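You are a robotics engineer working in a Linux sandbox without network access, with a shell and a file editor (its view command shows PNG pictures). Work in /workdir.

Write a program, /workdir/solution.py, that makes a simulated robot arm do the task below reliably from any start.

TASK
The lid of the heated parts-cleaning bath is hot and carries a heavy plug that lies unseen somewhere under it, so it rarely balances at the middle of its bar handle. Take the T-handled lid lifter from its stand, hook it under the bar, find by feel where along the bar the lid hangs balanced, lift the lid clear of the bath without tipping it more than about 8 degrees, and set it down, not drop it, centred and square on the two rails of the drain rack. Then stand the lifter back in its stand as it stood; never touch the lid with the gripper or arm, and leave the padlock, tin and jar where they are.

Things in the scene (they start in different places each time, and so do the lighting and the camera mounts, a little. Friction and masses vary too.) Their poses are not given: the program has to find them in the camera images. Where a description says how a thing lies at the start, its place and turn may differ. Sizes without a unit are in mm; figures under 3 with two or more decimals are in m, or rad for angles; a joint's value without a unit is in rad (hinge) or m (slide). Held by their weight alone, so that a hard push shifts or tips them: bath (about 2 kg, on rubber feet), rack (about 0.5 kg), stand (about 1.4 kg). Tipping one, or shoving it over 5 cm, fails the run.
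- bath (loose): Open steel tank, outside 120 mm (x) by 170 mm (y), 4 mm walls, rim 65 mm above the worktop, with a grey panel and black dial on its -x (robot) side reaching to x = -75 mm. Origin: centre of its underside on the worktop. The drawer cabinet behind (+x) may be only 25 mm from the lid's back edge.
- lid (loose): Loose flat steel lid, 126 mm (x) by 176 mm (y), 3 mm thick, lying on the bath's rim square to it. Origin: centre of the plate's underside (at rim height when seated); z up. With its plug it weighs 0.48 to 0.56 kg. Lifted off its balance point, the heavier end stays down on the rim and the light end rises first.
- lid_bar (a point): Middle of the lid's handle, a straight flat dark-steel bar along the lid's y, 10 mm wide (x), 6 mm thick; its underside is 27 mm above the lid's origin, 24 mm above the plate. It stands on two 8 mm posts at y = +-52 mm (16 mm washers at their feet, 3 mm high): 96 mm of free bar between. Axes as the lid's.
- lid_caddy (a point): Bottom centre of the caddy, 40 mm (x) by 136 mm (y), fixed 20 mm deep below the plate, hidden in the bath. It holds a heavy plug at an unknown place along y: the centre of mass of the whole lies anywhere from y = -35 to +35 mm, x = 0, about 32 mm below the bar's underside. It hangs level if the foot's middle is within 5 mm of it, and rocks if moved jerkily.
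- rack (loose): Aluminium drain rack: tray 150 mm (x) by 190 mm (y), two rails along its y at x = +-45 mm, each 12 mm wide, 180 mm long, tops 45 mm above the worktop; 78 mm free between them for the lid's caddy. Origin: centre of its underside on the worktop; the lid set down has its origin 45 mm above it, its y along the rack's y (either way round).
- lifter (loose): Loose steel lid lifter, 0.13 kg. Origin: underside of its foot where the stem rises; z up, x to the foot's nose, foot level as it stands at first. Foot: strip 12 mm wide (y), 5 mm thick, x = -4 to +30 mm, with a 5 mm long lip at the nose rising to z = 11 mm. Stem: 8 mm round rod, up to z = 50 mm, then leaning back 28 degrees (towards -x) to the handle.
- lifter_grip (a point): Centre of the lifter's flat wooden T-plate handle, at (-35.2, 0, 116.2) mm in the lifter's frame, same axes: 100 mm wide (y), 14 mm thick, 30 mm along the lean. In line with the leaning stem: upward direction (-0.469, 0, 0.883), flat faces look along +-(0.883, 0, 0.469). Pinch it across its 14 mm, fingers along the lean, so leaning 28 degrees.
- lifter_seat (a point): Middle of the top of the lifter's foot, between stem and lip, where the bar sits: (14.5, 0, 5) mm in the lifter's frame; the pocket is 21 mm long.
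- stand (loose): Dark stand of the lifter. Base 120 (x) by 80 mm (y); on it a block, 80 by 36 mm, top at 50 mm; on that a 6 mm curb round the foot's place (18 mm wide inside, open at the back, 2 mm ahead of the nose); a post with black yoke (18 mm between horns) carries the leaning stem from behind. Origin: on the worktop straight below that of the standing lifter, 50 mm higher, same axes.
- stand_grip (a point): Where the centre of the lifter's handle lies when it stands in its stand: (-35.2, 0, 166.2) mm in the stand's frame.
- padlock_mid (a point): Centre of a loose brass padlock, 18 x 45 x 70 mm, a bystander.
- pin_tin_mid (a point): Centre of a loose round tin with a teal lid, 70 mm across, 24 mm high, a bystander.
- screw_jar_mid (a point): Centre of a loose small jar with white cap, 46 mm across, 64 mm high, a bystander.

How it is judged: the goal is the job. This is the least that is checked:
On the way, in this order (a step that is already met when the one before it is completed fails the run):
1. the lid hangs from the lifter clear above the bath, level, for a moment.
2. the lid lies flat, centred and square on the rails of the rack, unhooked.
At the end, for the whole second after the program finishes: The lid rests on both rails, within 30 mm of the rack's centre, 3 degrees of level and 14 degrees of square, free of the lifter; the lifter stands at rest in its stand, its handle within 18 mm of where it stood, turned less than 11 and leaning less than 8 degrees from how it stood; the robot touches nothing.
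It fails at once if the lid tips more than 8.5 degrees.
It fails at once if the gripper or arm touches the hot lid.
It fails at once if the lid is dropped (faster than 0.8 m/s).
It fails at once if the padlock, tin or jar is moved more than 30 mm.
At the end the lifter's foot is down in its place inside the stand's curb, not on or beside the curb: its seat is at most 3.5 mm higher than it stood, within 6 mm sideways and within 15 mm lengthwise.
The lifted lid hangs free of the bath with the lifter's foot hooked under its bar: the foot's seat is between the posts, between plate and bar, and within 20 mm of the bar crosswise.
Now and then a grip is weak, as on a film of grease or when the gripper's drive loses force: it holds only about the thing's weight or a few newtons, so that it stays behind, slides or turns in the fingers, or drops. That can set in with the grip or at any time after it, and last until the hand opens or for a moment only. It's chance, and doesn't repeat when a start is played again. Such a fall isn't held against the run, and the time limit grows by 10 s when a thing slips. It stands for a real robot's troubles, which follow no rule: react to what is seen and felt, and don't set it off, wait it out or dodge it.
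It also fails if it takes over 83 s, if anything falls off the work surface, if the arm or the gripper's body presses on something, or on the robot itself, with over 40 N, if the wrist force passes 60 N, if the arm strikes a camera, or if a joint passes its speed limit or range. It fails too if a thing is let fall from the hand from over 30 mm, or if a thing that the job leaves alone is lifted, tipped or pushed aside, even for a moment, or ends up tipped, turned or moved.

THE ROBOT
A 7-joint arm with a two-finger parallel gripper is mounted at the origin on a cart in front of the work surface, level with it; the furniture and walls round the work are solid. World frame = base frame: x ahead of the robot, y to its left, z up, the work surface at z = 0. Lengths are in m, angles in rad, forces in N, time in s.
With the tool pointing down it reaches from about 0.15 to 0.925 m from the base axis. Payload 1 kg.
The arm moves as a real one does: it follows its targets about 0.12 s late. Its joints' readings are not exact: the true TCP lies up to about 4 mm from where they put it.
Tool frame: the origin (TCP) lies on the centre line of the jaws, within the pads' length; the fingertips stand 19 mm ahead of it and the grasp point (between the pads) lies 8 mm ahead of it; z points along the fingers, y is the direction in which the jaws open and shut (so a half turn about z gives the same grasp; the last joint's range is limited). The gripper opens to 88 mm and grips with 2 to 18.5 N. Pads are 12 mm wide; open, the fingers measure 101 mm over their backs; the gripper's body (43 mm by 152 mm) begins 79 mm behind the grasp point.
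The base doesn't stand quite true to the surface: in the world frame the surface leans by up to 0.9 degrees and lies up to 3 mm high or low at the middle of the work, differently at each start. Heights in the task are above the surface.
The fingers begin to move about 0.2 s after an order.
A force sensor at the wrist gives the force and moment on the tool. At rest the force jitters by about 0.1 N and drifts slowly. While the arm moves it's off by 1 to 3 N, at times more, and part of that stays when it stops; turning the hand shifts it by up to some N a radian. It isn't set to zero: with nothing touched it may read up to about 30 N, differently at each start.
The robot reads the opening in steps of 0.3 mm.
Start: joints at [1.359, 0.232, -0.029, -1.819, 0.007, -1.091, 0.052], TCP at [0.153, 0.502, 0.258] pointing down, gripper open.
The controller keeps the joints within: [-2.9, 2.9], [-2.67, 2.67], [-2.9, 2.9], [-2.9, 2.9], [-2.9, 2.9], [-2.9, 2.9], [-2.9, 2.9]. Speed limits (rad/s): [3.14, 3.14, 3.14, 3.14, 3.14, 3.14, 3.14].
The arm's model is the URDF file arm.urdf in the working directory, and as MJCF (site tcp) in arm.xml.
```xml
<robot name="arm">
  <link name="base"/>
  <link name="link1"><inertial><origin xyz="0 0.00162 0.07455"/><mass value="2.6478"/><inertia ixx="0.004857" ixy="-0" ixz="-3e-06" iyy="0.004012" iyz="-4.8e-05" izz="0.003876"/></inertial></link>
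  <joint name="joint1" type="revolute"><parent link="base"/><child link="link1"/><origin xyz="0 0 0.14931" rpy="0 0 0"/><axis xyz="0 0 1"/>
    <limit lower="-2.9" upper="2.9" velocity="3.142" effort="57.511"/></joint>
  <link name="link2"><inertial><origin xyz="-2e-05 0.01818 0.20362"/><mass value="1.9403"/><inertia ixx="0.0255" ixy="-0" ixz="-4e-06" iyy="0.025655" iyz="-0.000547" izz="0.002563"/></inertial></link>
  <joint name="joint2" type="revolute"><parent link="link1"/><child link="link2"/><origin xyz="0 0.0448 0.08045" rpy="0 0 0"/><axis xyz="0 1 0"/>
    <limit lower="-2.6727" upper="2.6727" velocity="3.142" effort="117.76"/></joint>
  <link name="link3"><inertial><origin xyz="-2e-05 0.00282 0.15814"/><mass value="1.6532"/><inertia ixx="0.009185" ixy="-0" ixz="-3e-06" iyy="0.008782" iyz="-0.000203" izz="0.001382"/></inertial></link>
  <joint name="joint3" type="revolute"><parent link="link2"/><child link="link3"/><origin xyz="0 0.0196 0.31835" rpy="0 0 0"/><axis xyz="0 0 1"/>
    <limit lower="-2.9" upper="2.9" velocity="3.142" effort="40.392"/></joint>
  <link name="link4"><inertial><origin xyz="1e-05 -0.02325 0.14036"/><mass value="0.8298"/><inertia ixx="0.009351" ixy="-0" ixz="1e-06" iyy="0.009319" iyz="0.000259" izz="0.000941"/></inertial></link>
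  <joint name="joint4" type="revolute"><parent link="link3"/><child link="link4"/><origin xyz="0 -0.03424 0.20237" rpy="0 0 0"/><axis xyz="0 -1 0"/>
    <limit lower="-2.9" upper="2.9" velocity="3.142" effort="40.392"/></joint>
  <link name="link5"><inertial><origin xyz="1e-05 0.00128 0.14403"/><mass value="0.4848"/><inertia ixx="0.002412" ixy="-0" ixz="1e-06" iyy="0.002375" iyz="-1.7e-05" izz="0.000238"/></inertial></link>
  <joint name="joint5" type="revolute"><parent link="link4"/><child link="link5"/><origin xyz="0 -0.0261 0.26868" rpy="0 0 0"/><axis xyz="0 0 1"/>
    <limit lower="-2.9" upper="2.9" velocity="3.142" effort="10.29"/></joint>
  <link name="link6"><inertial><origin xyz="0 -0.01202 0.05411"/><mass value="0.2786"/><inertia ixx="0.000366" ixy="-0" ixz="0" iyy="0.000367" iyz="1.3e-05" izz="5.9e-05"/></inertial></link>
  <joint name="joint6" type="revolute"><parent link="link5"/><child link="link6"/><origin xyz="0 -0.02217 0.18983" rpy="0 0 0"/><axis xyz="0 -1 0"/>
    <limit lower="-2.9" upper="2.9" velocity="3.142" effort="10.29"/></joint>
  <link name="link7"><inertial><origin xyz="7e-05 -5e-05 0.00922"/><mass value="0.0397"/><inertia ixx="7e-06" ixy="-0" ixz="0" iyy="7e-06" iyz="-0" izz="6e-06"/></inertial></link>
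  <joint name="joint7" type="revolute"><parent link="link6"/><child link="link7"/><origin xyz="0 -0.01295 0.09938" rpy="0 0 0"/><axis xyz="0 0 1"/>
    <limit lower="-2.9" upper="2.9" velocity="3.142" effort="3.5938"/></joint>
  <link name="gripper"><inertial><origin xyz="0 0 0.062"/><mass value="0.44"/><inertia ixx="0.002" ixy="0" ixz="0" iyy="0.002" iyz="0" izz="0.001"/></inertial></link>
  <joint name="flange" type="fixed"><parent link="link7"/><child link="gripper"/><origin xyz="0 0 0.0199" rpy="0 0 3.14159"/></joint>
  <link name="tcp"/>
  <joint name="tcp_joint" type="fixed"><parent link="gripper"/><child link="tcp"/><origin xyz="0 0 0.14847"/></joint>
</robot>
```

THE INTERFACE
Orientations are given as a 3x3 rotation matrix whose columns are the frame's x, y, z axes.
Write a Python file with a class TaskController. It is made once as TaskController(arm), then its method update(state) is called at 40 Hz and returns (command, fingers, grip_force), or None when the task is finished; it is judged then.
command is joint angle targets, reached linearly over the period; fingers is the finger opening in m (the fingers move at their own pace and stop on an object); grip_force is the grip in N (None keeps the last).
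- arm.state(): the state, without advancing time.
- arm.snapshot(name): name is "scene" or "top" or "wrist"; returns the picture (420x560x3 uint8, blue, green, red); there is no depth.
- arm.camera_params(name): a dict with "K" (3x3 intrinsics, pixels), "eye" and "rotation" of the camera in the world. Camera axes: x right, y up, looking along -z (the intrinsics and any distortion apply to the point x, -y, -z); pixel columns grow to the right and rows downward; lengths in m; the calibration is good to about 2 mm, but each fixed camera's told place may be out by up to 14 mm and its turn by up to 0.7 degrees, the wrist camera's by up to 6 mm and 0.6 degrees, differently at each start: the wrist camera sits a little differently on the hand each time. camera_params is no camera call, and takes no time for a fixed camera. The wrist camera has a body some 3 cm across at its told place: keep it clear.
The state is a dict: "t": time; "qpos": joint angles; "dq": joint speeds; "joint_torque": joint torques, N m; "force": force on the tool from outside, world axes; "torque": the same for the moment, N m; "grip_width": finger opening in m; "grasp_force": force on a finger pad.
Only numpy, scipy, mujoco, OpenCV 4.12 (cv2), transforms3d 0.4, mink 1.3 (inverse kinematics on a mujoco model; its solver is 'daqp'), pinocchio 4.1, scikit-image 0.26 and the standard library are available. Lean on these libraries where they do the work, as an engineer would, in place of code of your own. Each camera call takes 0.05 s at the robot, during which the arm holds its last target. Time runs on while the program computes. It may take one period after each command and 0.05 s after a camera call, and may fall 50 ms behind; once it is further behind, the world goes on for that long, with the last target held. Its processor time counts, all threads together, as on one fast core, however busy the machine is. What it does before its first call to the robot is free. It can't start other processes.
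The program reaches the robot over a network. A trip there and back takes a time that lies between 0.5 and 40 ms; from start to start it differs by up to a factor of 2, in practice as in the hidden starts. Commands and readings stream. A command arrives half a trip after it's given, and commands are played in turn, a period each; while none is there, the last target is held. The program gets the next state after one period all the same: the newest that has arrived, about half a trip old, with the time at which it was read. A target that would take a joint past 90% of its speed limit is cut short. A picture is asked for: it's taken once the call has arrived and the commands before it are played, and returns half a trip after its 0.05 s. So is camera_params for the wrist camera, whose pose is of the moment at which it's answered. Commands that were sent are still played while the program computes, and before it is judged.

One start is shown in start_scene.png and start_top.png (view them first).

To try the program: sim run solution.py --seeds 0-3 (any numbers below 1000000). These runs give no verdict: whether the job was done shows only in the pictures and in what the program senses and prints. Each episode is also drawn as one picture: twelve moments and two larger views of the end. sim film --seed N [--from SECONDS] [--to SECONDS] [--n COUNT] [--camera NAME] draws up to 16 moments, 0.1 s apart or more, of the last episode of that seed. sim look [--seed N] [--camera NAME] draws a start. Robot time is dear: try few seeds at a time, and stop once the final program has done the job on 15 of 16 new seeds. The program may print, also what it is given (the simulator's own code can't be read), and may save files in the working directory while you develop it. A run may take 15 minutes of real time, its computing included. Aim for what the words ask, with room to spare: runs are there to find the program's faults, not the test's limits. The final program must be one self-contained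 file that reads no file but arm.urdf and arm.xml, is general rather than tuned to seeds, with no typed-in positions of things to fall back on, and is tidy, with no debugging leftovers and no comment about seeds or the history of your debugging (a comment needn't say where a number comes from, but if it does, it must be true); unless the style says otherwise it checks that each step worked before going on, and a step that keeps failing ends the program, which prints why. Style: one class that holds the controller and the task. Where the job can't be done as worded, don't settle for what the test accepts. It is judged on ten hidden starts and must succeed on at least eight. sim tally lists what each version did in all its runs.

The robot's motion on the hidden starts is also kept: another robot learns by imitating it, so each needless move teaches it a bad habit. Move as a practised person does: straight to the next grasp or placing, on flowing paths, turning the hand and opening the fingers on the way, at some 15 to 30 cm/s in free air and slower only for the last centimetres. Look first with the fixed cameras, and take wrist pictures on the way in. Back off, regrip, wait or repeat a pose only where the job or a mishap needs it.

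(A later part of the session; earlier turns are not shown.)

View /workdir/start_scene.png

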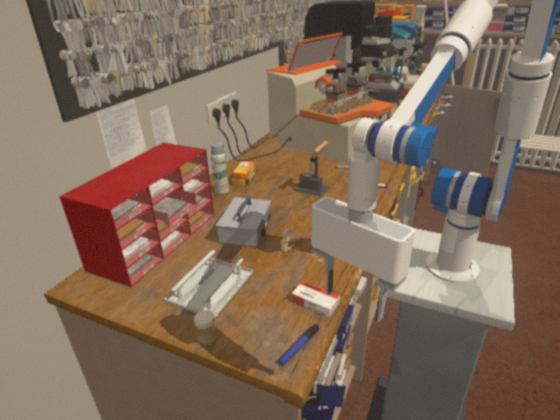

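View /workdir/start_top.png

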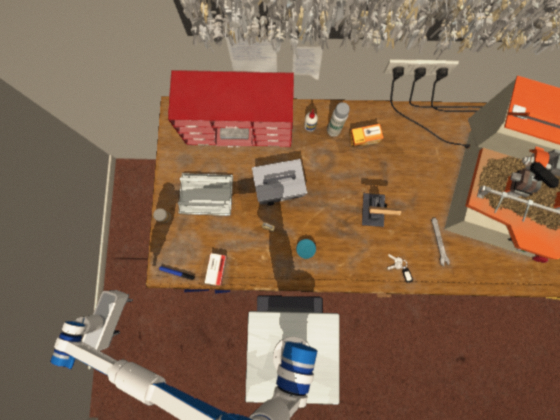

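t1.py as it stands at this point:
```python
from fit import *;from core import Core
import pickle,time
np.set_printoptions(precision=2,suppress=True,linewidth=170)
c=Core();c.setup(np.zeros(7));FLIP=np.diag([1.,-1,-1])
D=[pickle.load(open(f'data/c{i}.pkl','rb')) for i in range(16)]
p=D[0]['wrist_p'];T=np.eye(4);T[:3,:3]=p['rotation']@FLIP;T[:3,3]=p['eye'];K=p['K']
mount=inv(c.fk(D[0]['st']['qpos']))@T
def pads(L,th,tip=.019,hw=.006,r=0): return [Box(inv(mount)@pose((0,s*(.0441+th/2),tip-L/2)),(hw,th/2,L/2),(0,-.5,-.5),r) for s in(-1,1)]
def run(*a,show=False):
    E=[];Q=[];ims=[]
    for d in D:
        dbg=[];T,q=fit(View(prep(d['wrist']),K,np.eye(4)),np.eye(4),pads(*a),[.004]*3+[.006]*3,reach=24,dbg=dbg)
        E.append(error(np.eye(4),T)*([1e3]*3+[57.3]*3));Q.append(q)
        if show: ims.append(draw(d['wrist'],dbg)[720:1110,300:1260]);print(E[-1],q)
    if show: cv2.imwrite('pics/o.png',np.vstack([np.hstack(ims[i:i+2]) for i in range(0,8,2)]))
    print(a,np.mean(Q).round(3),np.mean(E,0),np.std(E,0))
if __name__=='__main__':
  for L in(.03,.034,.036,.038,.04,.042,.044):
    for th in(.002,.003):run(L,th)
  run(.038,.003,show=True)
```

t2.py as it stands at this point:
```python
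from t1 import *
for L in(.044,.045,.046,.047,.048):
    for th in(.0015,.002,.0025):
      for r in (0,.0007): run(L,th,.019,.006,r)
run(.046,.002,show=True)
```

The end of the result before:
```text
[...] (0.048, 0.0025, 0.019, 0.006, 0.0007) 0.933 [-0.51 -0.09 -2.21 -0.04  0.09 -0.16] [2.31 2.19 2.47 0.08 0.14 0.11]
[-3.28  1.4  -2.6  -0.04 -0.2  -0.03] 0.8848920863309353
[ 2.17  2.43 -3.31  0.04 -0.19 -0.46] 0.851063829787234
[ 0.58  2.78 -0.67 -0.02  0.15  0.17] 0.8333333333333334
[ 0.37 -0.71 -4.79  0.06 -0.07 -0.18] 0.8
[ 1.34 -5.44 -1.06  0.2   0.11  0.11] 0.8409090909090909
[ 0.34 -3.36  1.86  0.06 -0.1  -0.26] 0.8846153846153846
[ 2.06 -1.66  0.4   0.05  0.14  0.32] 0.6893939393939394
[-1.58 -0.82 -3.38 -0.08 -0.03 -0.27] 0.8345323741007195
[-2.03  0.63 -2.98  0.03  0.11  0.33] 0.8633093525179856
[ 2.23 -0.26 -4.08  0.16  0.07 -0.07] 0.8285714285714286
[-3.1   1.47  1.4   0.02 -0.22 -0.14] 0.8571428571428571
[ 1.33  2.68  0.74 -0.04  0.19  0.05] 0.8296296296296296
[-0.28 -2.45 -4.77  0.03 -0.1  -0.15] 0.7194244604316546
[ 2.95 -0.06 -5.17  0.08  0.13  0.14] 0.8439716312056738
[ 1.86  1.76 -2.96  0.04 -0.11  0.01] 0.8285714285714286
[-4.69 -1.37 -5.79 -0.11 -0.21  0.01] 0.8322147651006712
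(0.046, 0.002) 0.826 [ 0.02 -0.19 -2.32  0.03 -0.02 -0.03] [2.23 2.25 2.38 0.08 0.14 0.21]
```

```bash
cd /workdir; cat > t2.py <<'E'
from t1 import *
for L in(.046,.047,.048,.049,.05):
    for th,hw,r in((.0025,.006,.0007),(.002,.0055,0),(.0022,.0057,.0004),(.003,.006,.0012)):
      run(L,th,.018,hw,r)
run(.048,.0025,.018,.006,.0007,show=True)
E
python t2.py
```

View /workdir/pics/o.png

```text
(0.046, 0.0025, 0.018, 0.006, 0.0007) 0.882 [-0.32 -0.05 -2.39 -0.04 -0.02 -0.23] [2.23 2.24 2.13 0.07 0.12 0.18]
(0.046, 0.002, 0.018, 0.0055, 0) 0.74 [ 0.12 -0.71 -2.32 -0.07 -0.08 -0.02] [2.08 2.26 2.4  0.08 0.16 0.2 ]
(0.046, 0.0022, 0.018, 0.0057, 0.0004) 0.784 [-0.13 -0.41 -2.7  -0.06 -0.05 -0.13] [2.28 2.29 2.03 0.06 0.15 0.15]
(0.046, 0.003, 0.018, 0.006, 0.0012) 0.875 [-0.43  0.24 -1.87 -0.03 -0.02 -0.28] [2.33 2.29 2.15 0.06 0.11 0.17]
(0.047, 0.0025, 0.018, 0.006, 0.0007) 0.88 [-0.34 -0.23 -1.72 -0.04  0.01 -0.19] [2.23 2.26 2.1  0.07 0.13 0.15]
(0.047, 0.002, 0.018, 0.0055, 0) 0.766 [ 0.02 -0.95 -1.73 -0.09 -0.04 -0.03] [2.07 2.22 2.18 0.05 0.19 0.19]
(0.047, 0.0022, 0.018, 0.0057, 0.0004) 0.79 [-0.14 -0.56 -2.19 -0.06 -0.03 -0.1 ] [2.19 2.26 2.1  0.07 0.13 0.16]
(0.047, 0.003, 0.018, 0.006, 0.0012) 0.887 [-0.43  0.12 -1.24 -0.01  0.   -0.24] [2.26 2.27 2.21 0.07 0.13 0.14]
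(0.048, 0.0025, 0.018, 0.006, 0.0007) 0.935 [-0.52 -0.34 -1.31 -0.03  0.09 -0.16] [2.31 2.16 2.52 0.08 0.13 0.11]
(0.048, 0.002, 0.018, 0.0055, 0) 0.798 [-0.12 -1.27 -1.21 -0.13 -0.02 -0.07] [2.19 2.16 2.33 0.07 0.18 0.15]
(0.048, 0.0022, 0.018, 0.0057, 0.0004) 0.854 [-0.3  -0.77 -1.5  -0.07  0.06 -0.05] [2.22 2.22 2.44 0.07 0.14 0.13]
(0.048, 0.003, 0.018, 0.006, 0.0012) 0.95 [-0.72 -0.03 -0.68  0.01  0.12 -0.22] [2.33 2.22 2.65 0.07 0.12 0.11]
(0.049, 0.0025, 0.018, 0.006, 0.0007) 0.959 [-0.55 -0.58 -0.49 -0.03  0.1  -0.17] [2.25 2.18 2.61 0.07 0.15 0.14]
(0.049, 0.002, 0.018, 0.0055, 0) 0.803 [-0.06 -1.54 -0.8  -0.17 -0.06 -0.09] [2.22 2.12 2.25 0.08 0.18 0.14]
(0.049, 0.0022, 0.018, 0.0057, 0.0004) 0.878 [-0.34 -0.98 -0.93 -0.08  0.06 -0.08] [2.2  2.19 2.59 0.06 0.16 0.14]
(0.049, 0.003, 0.018, 0.006, 0.0012) 0.962 [-0.7  -0.28  0.21  0.01  0.11 -0.22] [2.32 2.23 2.64 0.07 0.15 0.14]
(0.05, 0.0025, 0.018, 0.006, 0.0007) 0.941 [-0.42 -0.87  0.43 -0.03  0.02 -0.23] [2.25 2.16 2.6  0.07 0.16 0.13]
(0.05, 0.002, 0.018, 0.0055, 0) 0.769 [-0.08 -1.83  0.01 -0.18 -0.08 -0.15] [2.26 2.09 2.22 0.08 0.17 0.16]
(0.05, 0.0022, 0.018, 0.0057, 0.0004) 0.86 [-0.17 -1.23 -0.02 -0.06 -0.04 -0.13] [2.19 2.19 2.58 0.07 0.18 0.14]
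(0.05, 0.003, 0.018, 0.006, 0.0012) 0.947 [-0.55 -0.58  1.13  0.    0.03 -0.27] [2.32 2.23 2.62 0.08 0.14 0.13]
[-4.12  1.07 -1.09 -0.09 -0.01 -0.2 ] 0.9274193548387096
[ 1.82  2.25 -1.8  -0.01 -0.03 -0.34] 0.9523809523809523
[ 0.13  2.39  1.04 -0.08  0.23 -0.01] 0.9262295081967213
[-0.04 -1.   -3.45 -0.01  0.04 -0.23] 0.96
[ 0.96 -5.71  0.29  0.13  0.17 -0.02] 0.9391304347826087
[-0.46 -3.61  3.24 -0.01  0.14 -0.33] 0.9649122807017544
[ 1.97 -0.43 -3.94 -0.08 -0.06 -0.14] 0.816
[-2.44 -1.05 -2.08 -0.14  0.22 -0.34] 0.967741935483871
[-2.56  0.23 -1.63 -0.06  0.16  0.06] 0.9435483870967742
[ 1.77 -0.66 -2.46  0.1   0.18 -0.2 ] 0.9186991869918699
[-3.73  1.29  2.8  -0.02 -0.05 -0.2 ] 0.9416666666666667
[ 0.57  2.35  2.39 -0.09  0.36 -0.14] 0.9180327868852459
[-0.33 -2.15 -4.9  -0.   -0.04 -0.07] 0.936
[ 2.16 -0.28 -3.39  0.07  0.27 -0.11] 0.96
[ 1.31  1.45 -1.22  0.   -0.01 -0.19] 0.959349593495935
[-5.27 -1.56 -4.71 -0.17 -0.08 -0.12] 0.9291338582677166
(0.048, 0.0025, 0.018, 0.006, 0.0007) 0.935 [-0.52 -0.34 -1.31 -0.03  0.09 -0.16] [2.31 2.16 2.52 0.08 0.13 0.11]
```

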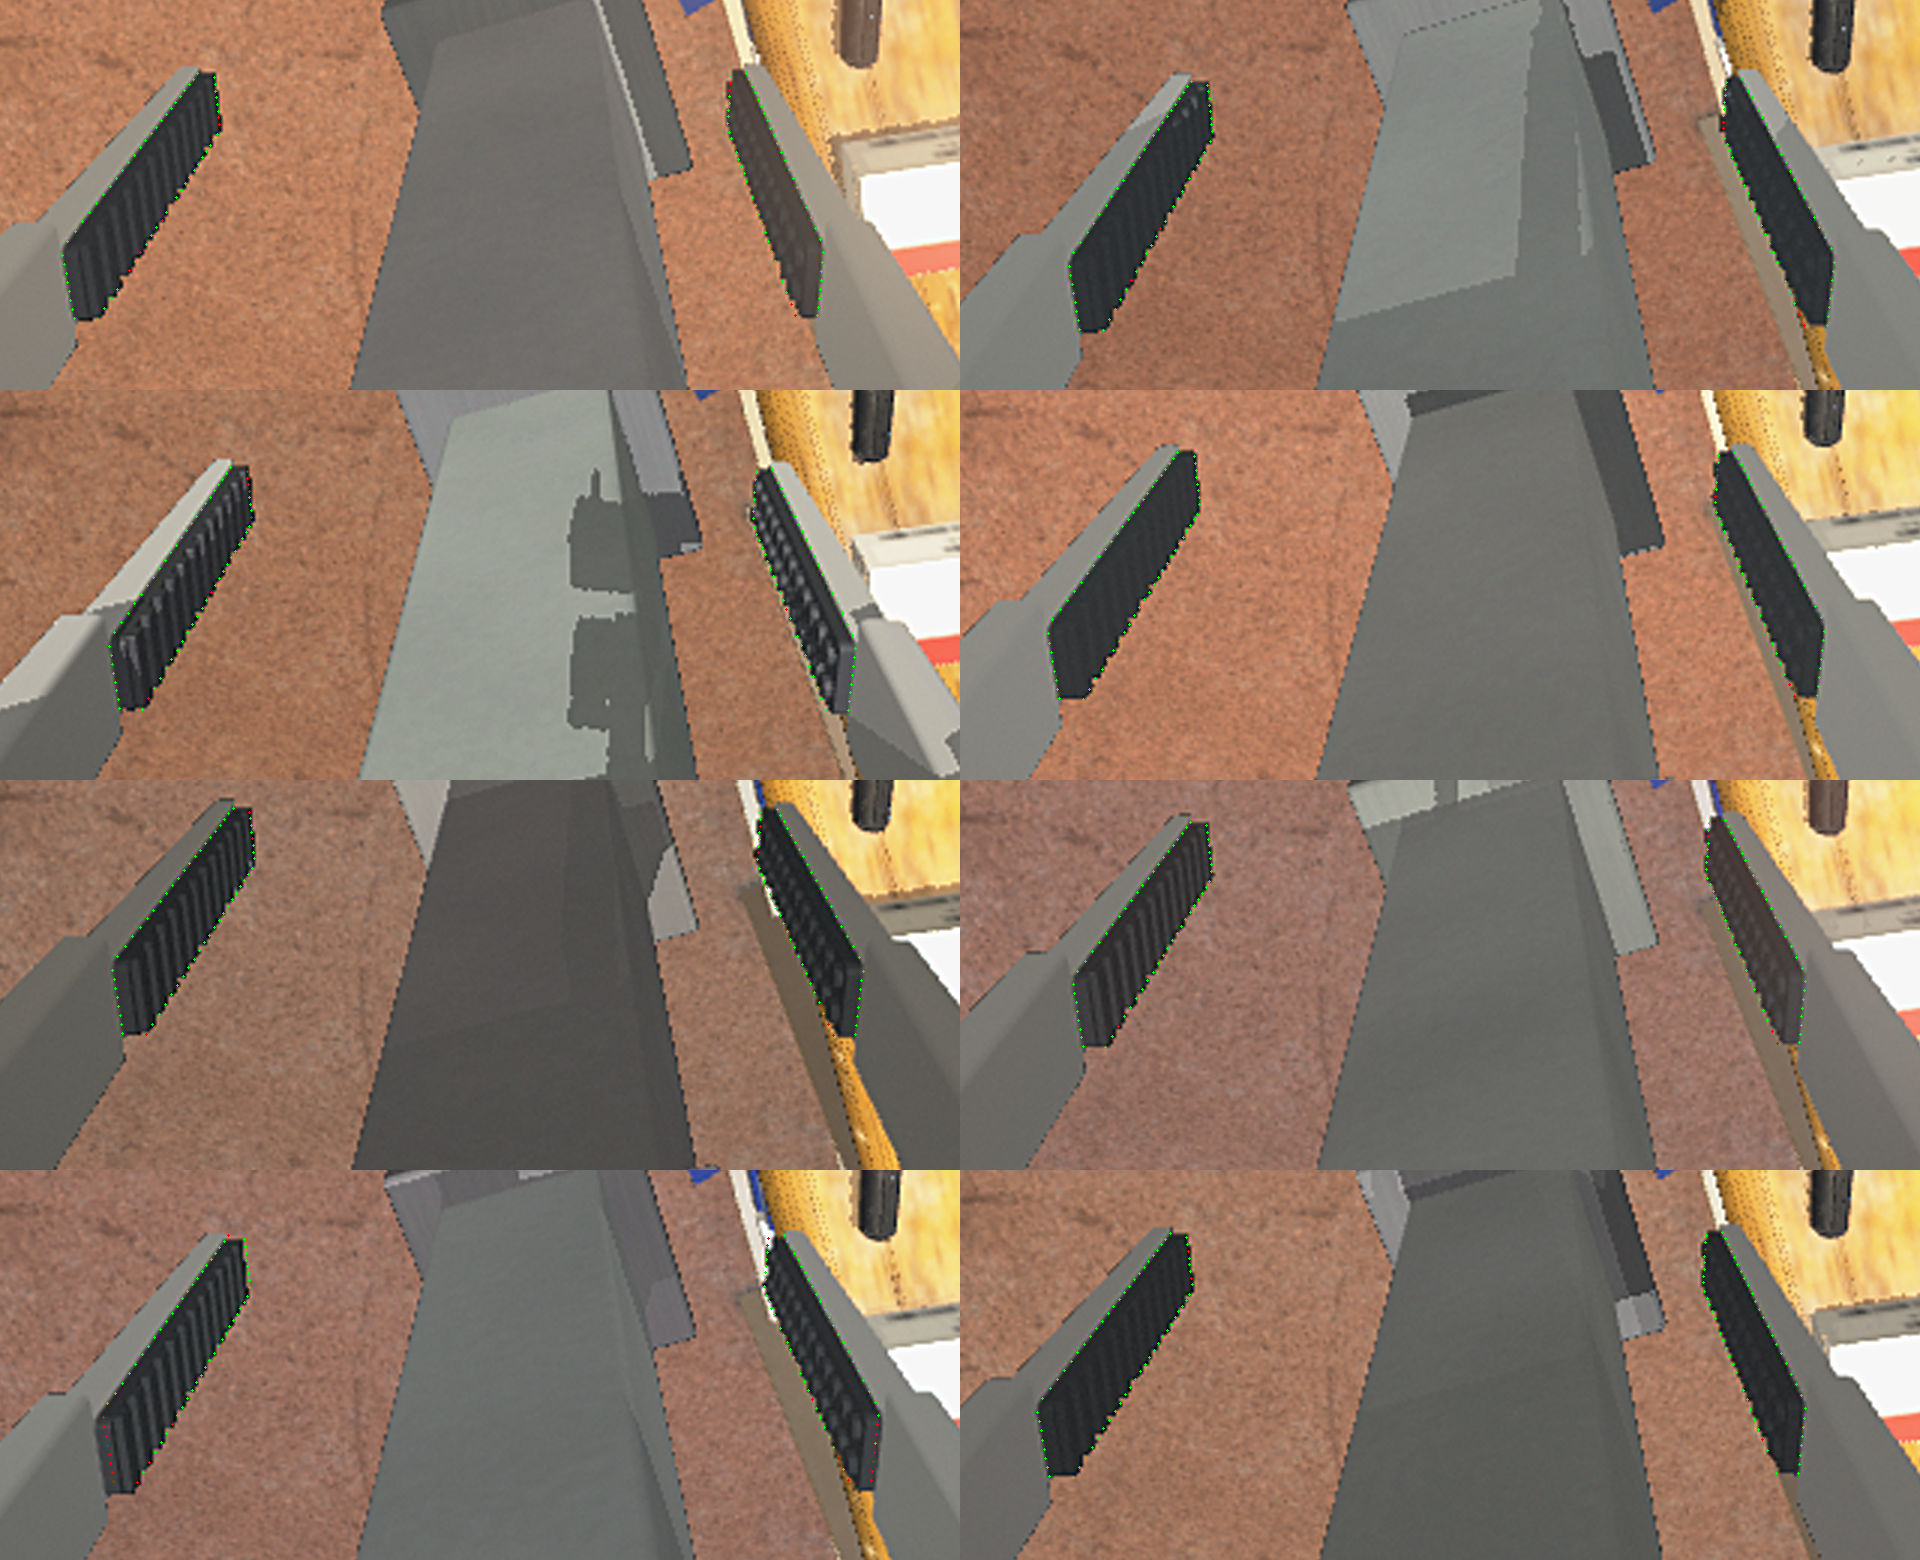

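```bash
cd /workdir; cat > t3.py <<'E'
from t1 import *
import sys
def calib(img):
    v=View(img,K,np.eye(4));P=pads(.0487,.0028,.018,.006,.001)
    T,q=max((fit(v,pose((0,0,z)),P,[.004]*3+[.006]*3,reach=24) for z in(-.004,0,.004)),key=lambda r:r[1])
    return mount@inv(T),q
LID=[Box(pose((0,0,.003)),(.063,.088,0),(1,0,0)),Box(pose((0,0,.030)),(.005,.056,.003),(-1,0,0),.001)]+[Box(pose((0,y,.015)),(.006,.006,.012)) for y in(-.052,.052)]
RACK=[Box(pose((0,0,.004)),(.075,.095,.004),(1,0,0))]+[Box(pose((x,0,.042)),(.006,.09,.003)) for x in(-.045,.045)]
HANDLE=[Box(pose((0,0,.05))@GRIP,(.007,.05,.015),(0,0,0),.0025)]
BASE=[Box(pose((-.01,0,.003)),(.06,.04,.003),(.7,0,-.7),.001),Box(pose((-.0,0,.028)),(.04,.018,.028)),Box(pose((-.03,0,.09)),(.012,.016,.05))]
def fm(T): return np.r_[T[:3,3]*1e3,np.degrees(cv2.Rodrigues(T[:3,:3])[0].ravel())]
if __name__=='__main__':
 for s in(0,4,11):
    d=pickle.load(open(f'data/e{s}.pkl','rb'));print('seed',s)
    for k in (0,6,7): M,q=calib(prep(d['pics'][k][0]));print('cal',fm(inv(mount)@M),q)
    ims={}
    for name,parts,ks in(('lid',LID,(2,8,9)),('rack',RACK,(3,4,8)),('stand',HANDLE+BASE,(5,6,7)),('stand',HANDLE,(6,7)),('stand',BASE+[HANDLE[0]._replace(tint=None)],(6,7))):
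        pr=d['res'][name]@pose((0.01 if name=='stand' else 0,0,.065 if name=='lid' else 0));print(name,fm(pr))
        for k in ks:
            img,a,b,_,_=d['pics'][k];tp=b['t']-.05
            q=a['qpos']+(b['qpos']-a['qpos'])*(tp-a['t'])/(b['t']-a['t']);H=c.fk(q)
            dbg=[];t0=time.process_time()
            T,qu=fit(View(prep(img),K,H@M),pr,parts,[.015,.015,.005,.01,.01,.06],hand(H,.088),reach=36,dbg=dbg)
            print('  ',k,fm(T),'q %.2f'%qu,'speed %.2f'%(np.linalg.norm((c.fk(a['qpos'])-c.fk(b['qpos']))[:3,3])/(b['t']-a['t'])),'ms %.0f'%((time.process_time()-t0)*1e3))
            if len(parts)>1 and parts[-1] is not HANDLE[0] and (name,k) not in ims: ims[name,k]=draw(img,dbg,2)
    cv2.imwrite(f'pics/o{s}.png',np.vstack([np.hstack([ims['lid',9][100:700,200:900],ims['rack',4][50:650,200:900]]),np.hstack([ims['stand',6][150:750,200:900],ims['stand',7][150:750,200:900]])]))
E
python t3.py
```

View /workdir/pics/o0.png

```text
seed 0
cal [-1.77 -2.27  0.78 -0.02  0.07  0.44] 0.9761904761904762
cal [-1.76 -2.17  0.54  0.06  0.07  0.4 ] 0.936
cal [-1.71 -2.29  0.61  0.01  0.04  0.41] 0.9761904761904762
lid [582. 258.  65.   0.   0. -20.]
   2 [573.28 252.65  67.28   0.03   0.16 -18.67] q 0.97 speed 0.30 ms 9
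   8 [570.76 254.95  67.25   0.11   0.28 -18.71] q 0.94 speed 0.00 ms 10
   9 [570.79 255.67  67.25   0.06   0.34 -18.61] q 0.88 speed 0.00 ms 10
rack [582. -98.   0.   0.   0.   5.]
   3 [ 578.17 -103.49    1.15    0.83   -0.12    7.03] q 0.99 speed 0.32 ms 6
   4 [573.59 -99.31  -0.33  -0.08   0.24   6.81] q 1.00 speed 0.26 ms 7
   8 [ 579.24 -101.86    6.63    0.14    0.03    7.19] q 0.96 speed 0.00 ms 6
stand [ 579.96 -306.87    0.      0.      0.     -5.  ]
   5 [ 575.23 -311.24   -7.24   -0.16   -0.49   -3.18] q 0.61 speed 0.13 ms 9
   6 [ 574.67 -309.45   -7.2     0.26   -0.68   -3.56] q 0.83 speed 0.00 ms 9
   7 [ 575.47 -308.79   -6.08    0.21   -0.74   -3.28] q 0.90 speed 0.00 ms 10
stand [ 579.96 -306.87    0.      0.      0.     -5.  ]
   6 [ 572.13 -279.45   -4.7    -0.11    0.37   -4.42] q 0.59 speed 0.00 ms 5
   7 [ 570.75 -314.11   -4.06   -0.02    0.27   -3.16] q 0.79 speed 0.00 ms 6
stand [ 579.96 -306.87    0.      0.      0.     -5.  ]
   6 [ 574.47 -309.04   -5.72    0.02    0.01   -3.25] q 1.00 speed 0.00 ms 5
   7 [ 575.49 -308.71   -6.28    0.      0.09   -3.15] q 1.00 speed 0.00 ms 5
seed 4
cal [ 0.52  3.6  -4.22 -0.03 -0.15  0.34] 0.9385964912280702
cal [ 0.6   3.52 -4.35 -0.04 -0.18  0.36] 0.9736842105263158
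cal [ 0.49  3.55 -4.37 -0.01 -0.14  0.34] 0.9649122807017544
lid [518. 362.  65.   0.   0. -10.]
   2 [527.86 356.76  63.87  -0.25   0.51 -11.04] q 0.96 speed 0.27 ms 9
   8 [527.55 357.14  64.94  -0.39   0.56 -11.16] q 1.00 speed 0.00 ms 9
   9 [527.19 358.12  64.88  -0.56   0.61 -11.07] q 1.00 speed 0.00 ms 9
rack [562.  62.   0.   0.   0. -10.]
   3 [573.56  54.     2.24  -0.35   0.15  -8.81] q 1.00 speed 0.28 ms 6
   4 [571.44  53.29   2.14  -0.28  -0.08  -8.9 ] q 1.00 speed 0.22 ms 6
   8 [580.77  46.8    1.25   0.01   0.08  -8.63] q 1.00 speed 0.00 ms 5
stand [ 672. -134.    0.    0.    0.    0.]
   5 [ 687.2  -142.35   -3.84   -0.63   -0.46    0.16] q 0.82 speed 0.10 ms 9
   6 [ 686.78 -141.88   -2.98   -0.84   -0.74   -0.21] q 0.74 speed 0.00 ms 8
   7 [ 686.83 -141.05   -2.45   -0.68   -0.73   -0.3 ] q 0.88 speed 0.00 ms 9
stand [ 672. -134.    0.    0.    0.    0.]
   6 [ 687.48 -164.18   -2.65    0.1    -0.61    1.46] q 0.58 speed 0.00 ms 6
   7 [ 682.45 -130.89    0.35   -0.05    0.03    0.16] q 0.61 speed 0.00 ms 6
stand [ 672. -134.    0.    0.    0.    0.]
   6 [ 686.12 -141.72   -1.61    0.04    0.04   -0.5 ] q 0.98 speed 0.00 ms 5
   7 [ 686.64 -140.91   -1.95    0.03    0.09   -0.36] q 0.97 speed 0.00 ms 5
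seed 11
cal [-0.37 -2.5  -3.46  0.02 -0.42  0.17] 0.975
cal [-0.23 -2.66 -3.59 -0.   -0.47  0.2 ] 0.95
cal [-0.22 -2.62 -3.62  0.01 -0.47  0.19] 0.9666666666666667
lid [438. 178.  65.   0.   0. -20.]
   2 [459.24 174.98  66.91  -0.57  -1.81 -22.39] q 0.74 speed 0.30 ms 9
   8 [456.7  178.08  61.44  -0.19  -0.23 -22.46] q 1.00 speed 0.00 ms 9
   9 [457.05 179.52  60.63  -0.37  -0.31 -22.37] q 1.00 speed 0.00 ms 9
rack [ 514. -126.    0.    0.    0.  -10.]
   3 [ 532.6  -131.3     8.41   -0.49    0.11  -10.37] q 0.99 speed 0.34 ms 6
   4 [ 527.65 -132.56    5.31   -0.1     0.07  -10.32] q 0.99 speed 0.28 ms 6
   8 [ 534.28 -127.83    2.69   -0.62    0.03  -10.54] q 0.99 speed 0.00 ms 5
stand [ 447.85 -407.74    0.      0.      0.    -10.  ]
   5 [ 463.18 -414.66   -7.1    -0.61   -1.15   -8.35] q 0.90 speed 0.14 ms 9
   6 [ 463.43 -410.73   -5.94   -0.46   -1.46   -8.31] q 0.90 speed 0.00 ms 9
   7 [ 464.18 -410.34   -5.37   -0.48   -1.55   -8.16] q 0.92 speed 0.00 ms 9
stand [ 447.85 -407.74    0.      0.      0.    -10.  ]
   6 [ 452.86 -400.65    4.7    -0.08    0.07   -8.19] q 0.77 speed 0.00 ms 5
   7 [ 462.3  -414.73  -13.58    0.1     0.19   -8.03] q 0.77 speed 0.00 ms 6
stand [ 447.85 -407.74    0.      0.      0.    -10.  ]
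   6 [ 463.11 -410.49   -5.36   -0.01    0.01   -8.35] q 1.00 speed 0.00 ms 5
   7 [ 464.19 -410.3    -5.77   -0.04    0.03   -8.24] q 0.99 speed 0.00 ms 5
```

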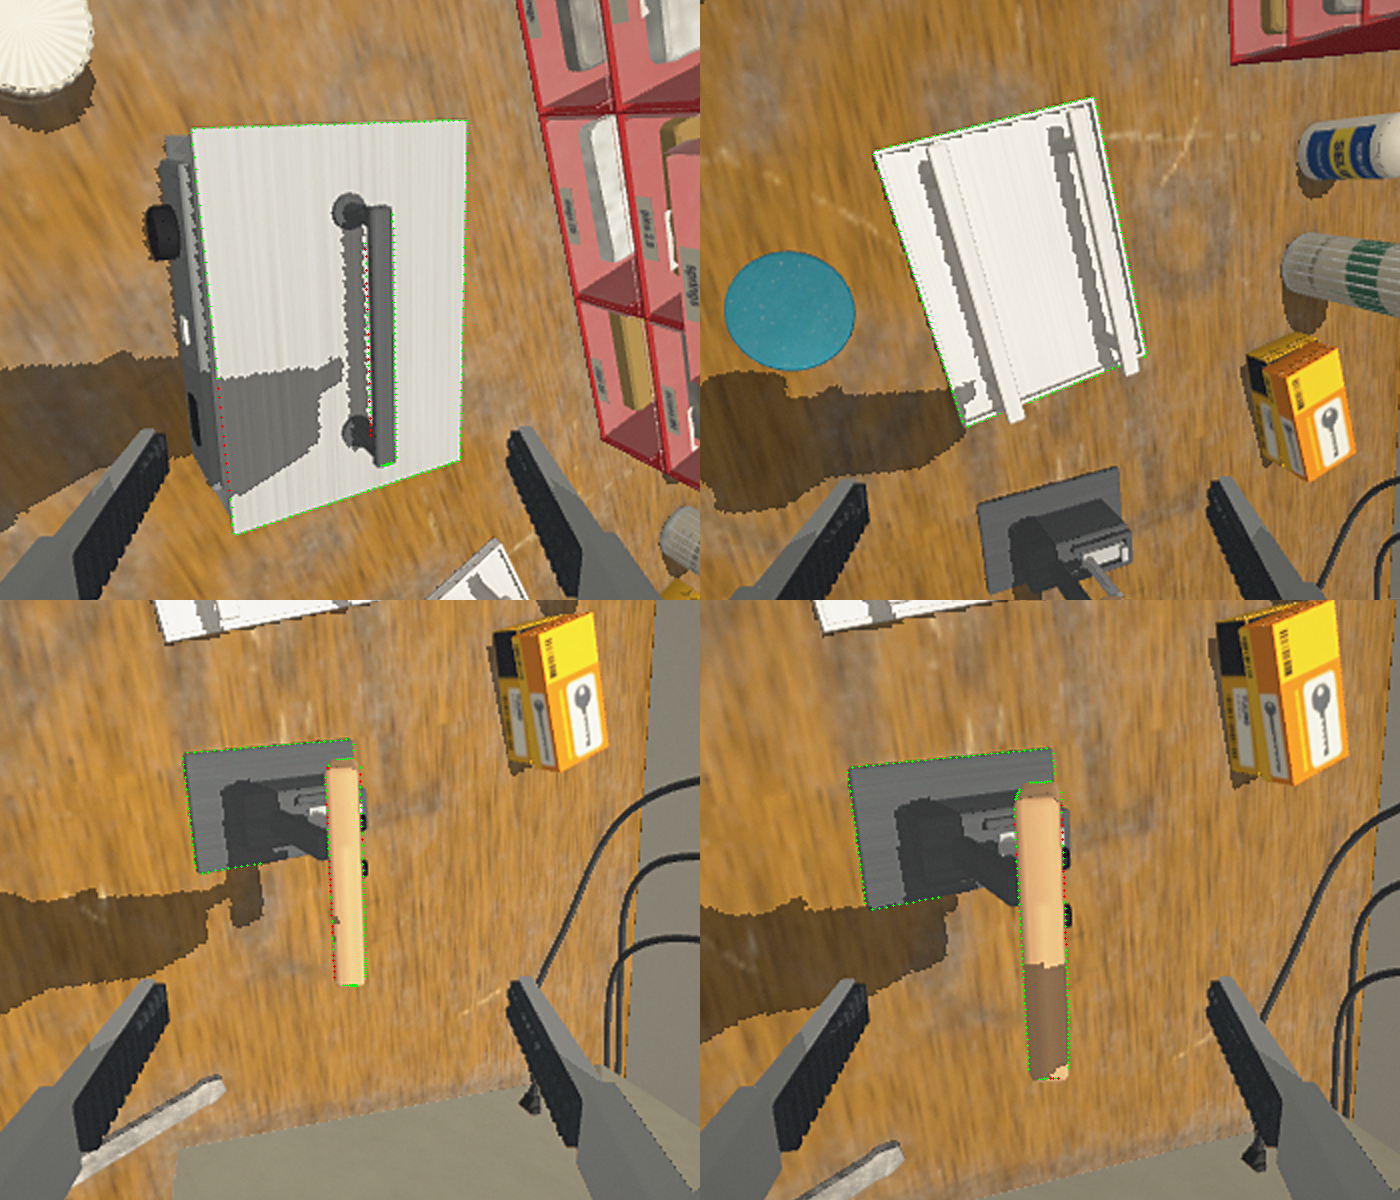

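```bash
cd /workdir; cat > t4.py <<'E'
from t3 import *
ims=[]
for s in(0,4,11):
    d=pickle.load(open(f'data/e{s}.pkl','rb'));M,q=calib(prep(d['pics'][7][0]))
    for k in (6,7):
        img,a,b,_,_=d['pics'][k];H=c.fk(b['qpos']);v=View(prep(img),K,H@M)
        T,qu=fit(v,d['res']['stand']@pose((.01,0,0)),HANDLE+BASE,[.015,.015,.005,.01,.01,.06],hand(H,.088),reach=36)
        print(s,k,fm(T))
        for r in (.001,.002,.003):
            dbg=[];T2,qu=fit(v,T@pose((0,0,.05))@GRIP,[Box(np.eye(4),(.007,.05,.015),(0,0,0),r)],[.005,.005,.01,.003,.003,.02],hand(H,.088),reach=6,dbg=dbg)
            print('   ',r,fm(inv(T@pose((0,0,.05))@GRIP)@T2),round(qu,2))
            if r==.002:
                u=dbg[0][1].mean(0).astype(int);ims.append(draw(img,dbg,6)[(u[1]-90)*6:(u[1]+95)*6,(u[0]-22)*6:(u[0]+22)*6])
cv2.imwrite('pics/o.png',np.hstack(ims))
E
python t4.py
```

View /workdir/pics/o.png

```text
0 6 [ 574.67 -309.44   -7.22    0.26   -0.68   -3.56]
    0.001 [-0.21 -0.46 -1.89 -0.    0.06 -0.44] 0.83
    0.002 [-0.06 -0.01 -0.15 -0.    0.05 -0.54] 0.77
    0.003 [-0.67 -5.59 -9.51 -0.    0.04  0.26] 0.79
0 7 [ 575.45 -308.76   -6.15    0.22   -0.74   -3.27]
    0.001 [ 0.09 -0.56 -1.11 -0.    0.06 -0.25] 0.85
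    0.002 [ 0.09 -0.01  0.25 -0.    0.06 -0.15] 0.85
    0.003 [ 0.04  0.43  1.09 -0.    0.06 -0.08] 0.88
4 6 [ 686.91 -141.89   -3.34   -0.79   -0.71   -0.17]
    0.001 [  0.58  -4.49 -10.99  -0.     0.     0.12] 0.88
    0.002 [ 0.55 -4.12 -9.07 -0.    0.    0.35] 0.84
    0.003 [ 0.72 -3.84 -7.76 -0.   -0.08  0.63] 0.88
4 7 [ 686.94 -141.21   -2.3    -0.69   -0.74   -0.29]
    0.001 [-0.12 -0.37 -1.55  0.    0.09 -0.06] 0.85
    0.002 [-0.14  0.04 -0.2  -0.    0.08 -0.12] 0.85
    0.003 [-0.14  0.33  1.03  0.    0.07 -0.11] 0.85
11 6 [ 463.42 -410.73   -5.87   -0.46   -1.47   -8.32]
    0.001 [ 0.09 -0.38 -2.03 -0.   -0.01 -0.53] 0.78
    0.002 [-0.09 -0.01 -0.27 -0.   -0.   -0.19] 0.85
    0.003 [-0.07  0.13  0.05 -0.   -0.   -0.15] 0.84
11 7 [ 464.22 -410.35   -5.22   -0.49   -1.55   -8.17]
    0.001 [-0.03 -0.46 -1.63 -0.    0.02 -0.12] 0.91
    0.002 [-0.04 -0.12 -0.33 -0.    0.02 -0.08] 0.89
    0.003 [-0.05  0.27  0.97 -0.    0.02 -0.1 ] 0.9
```

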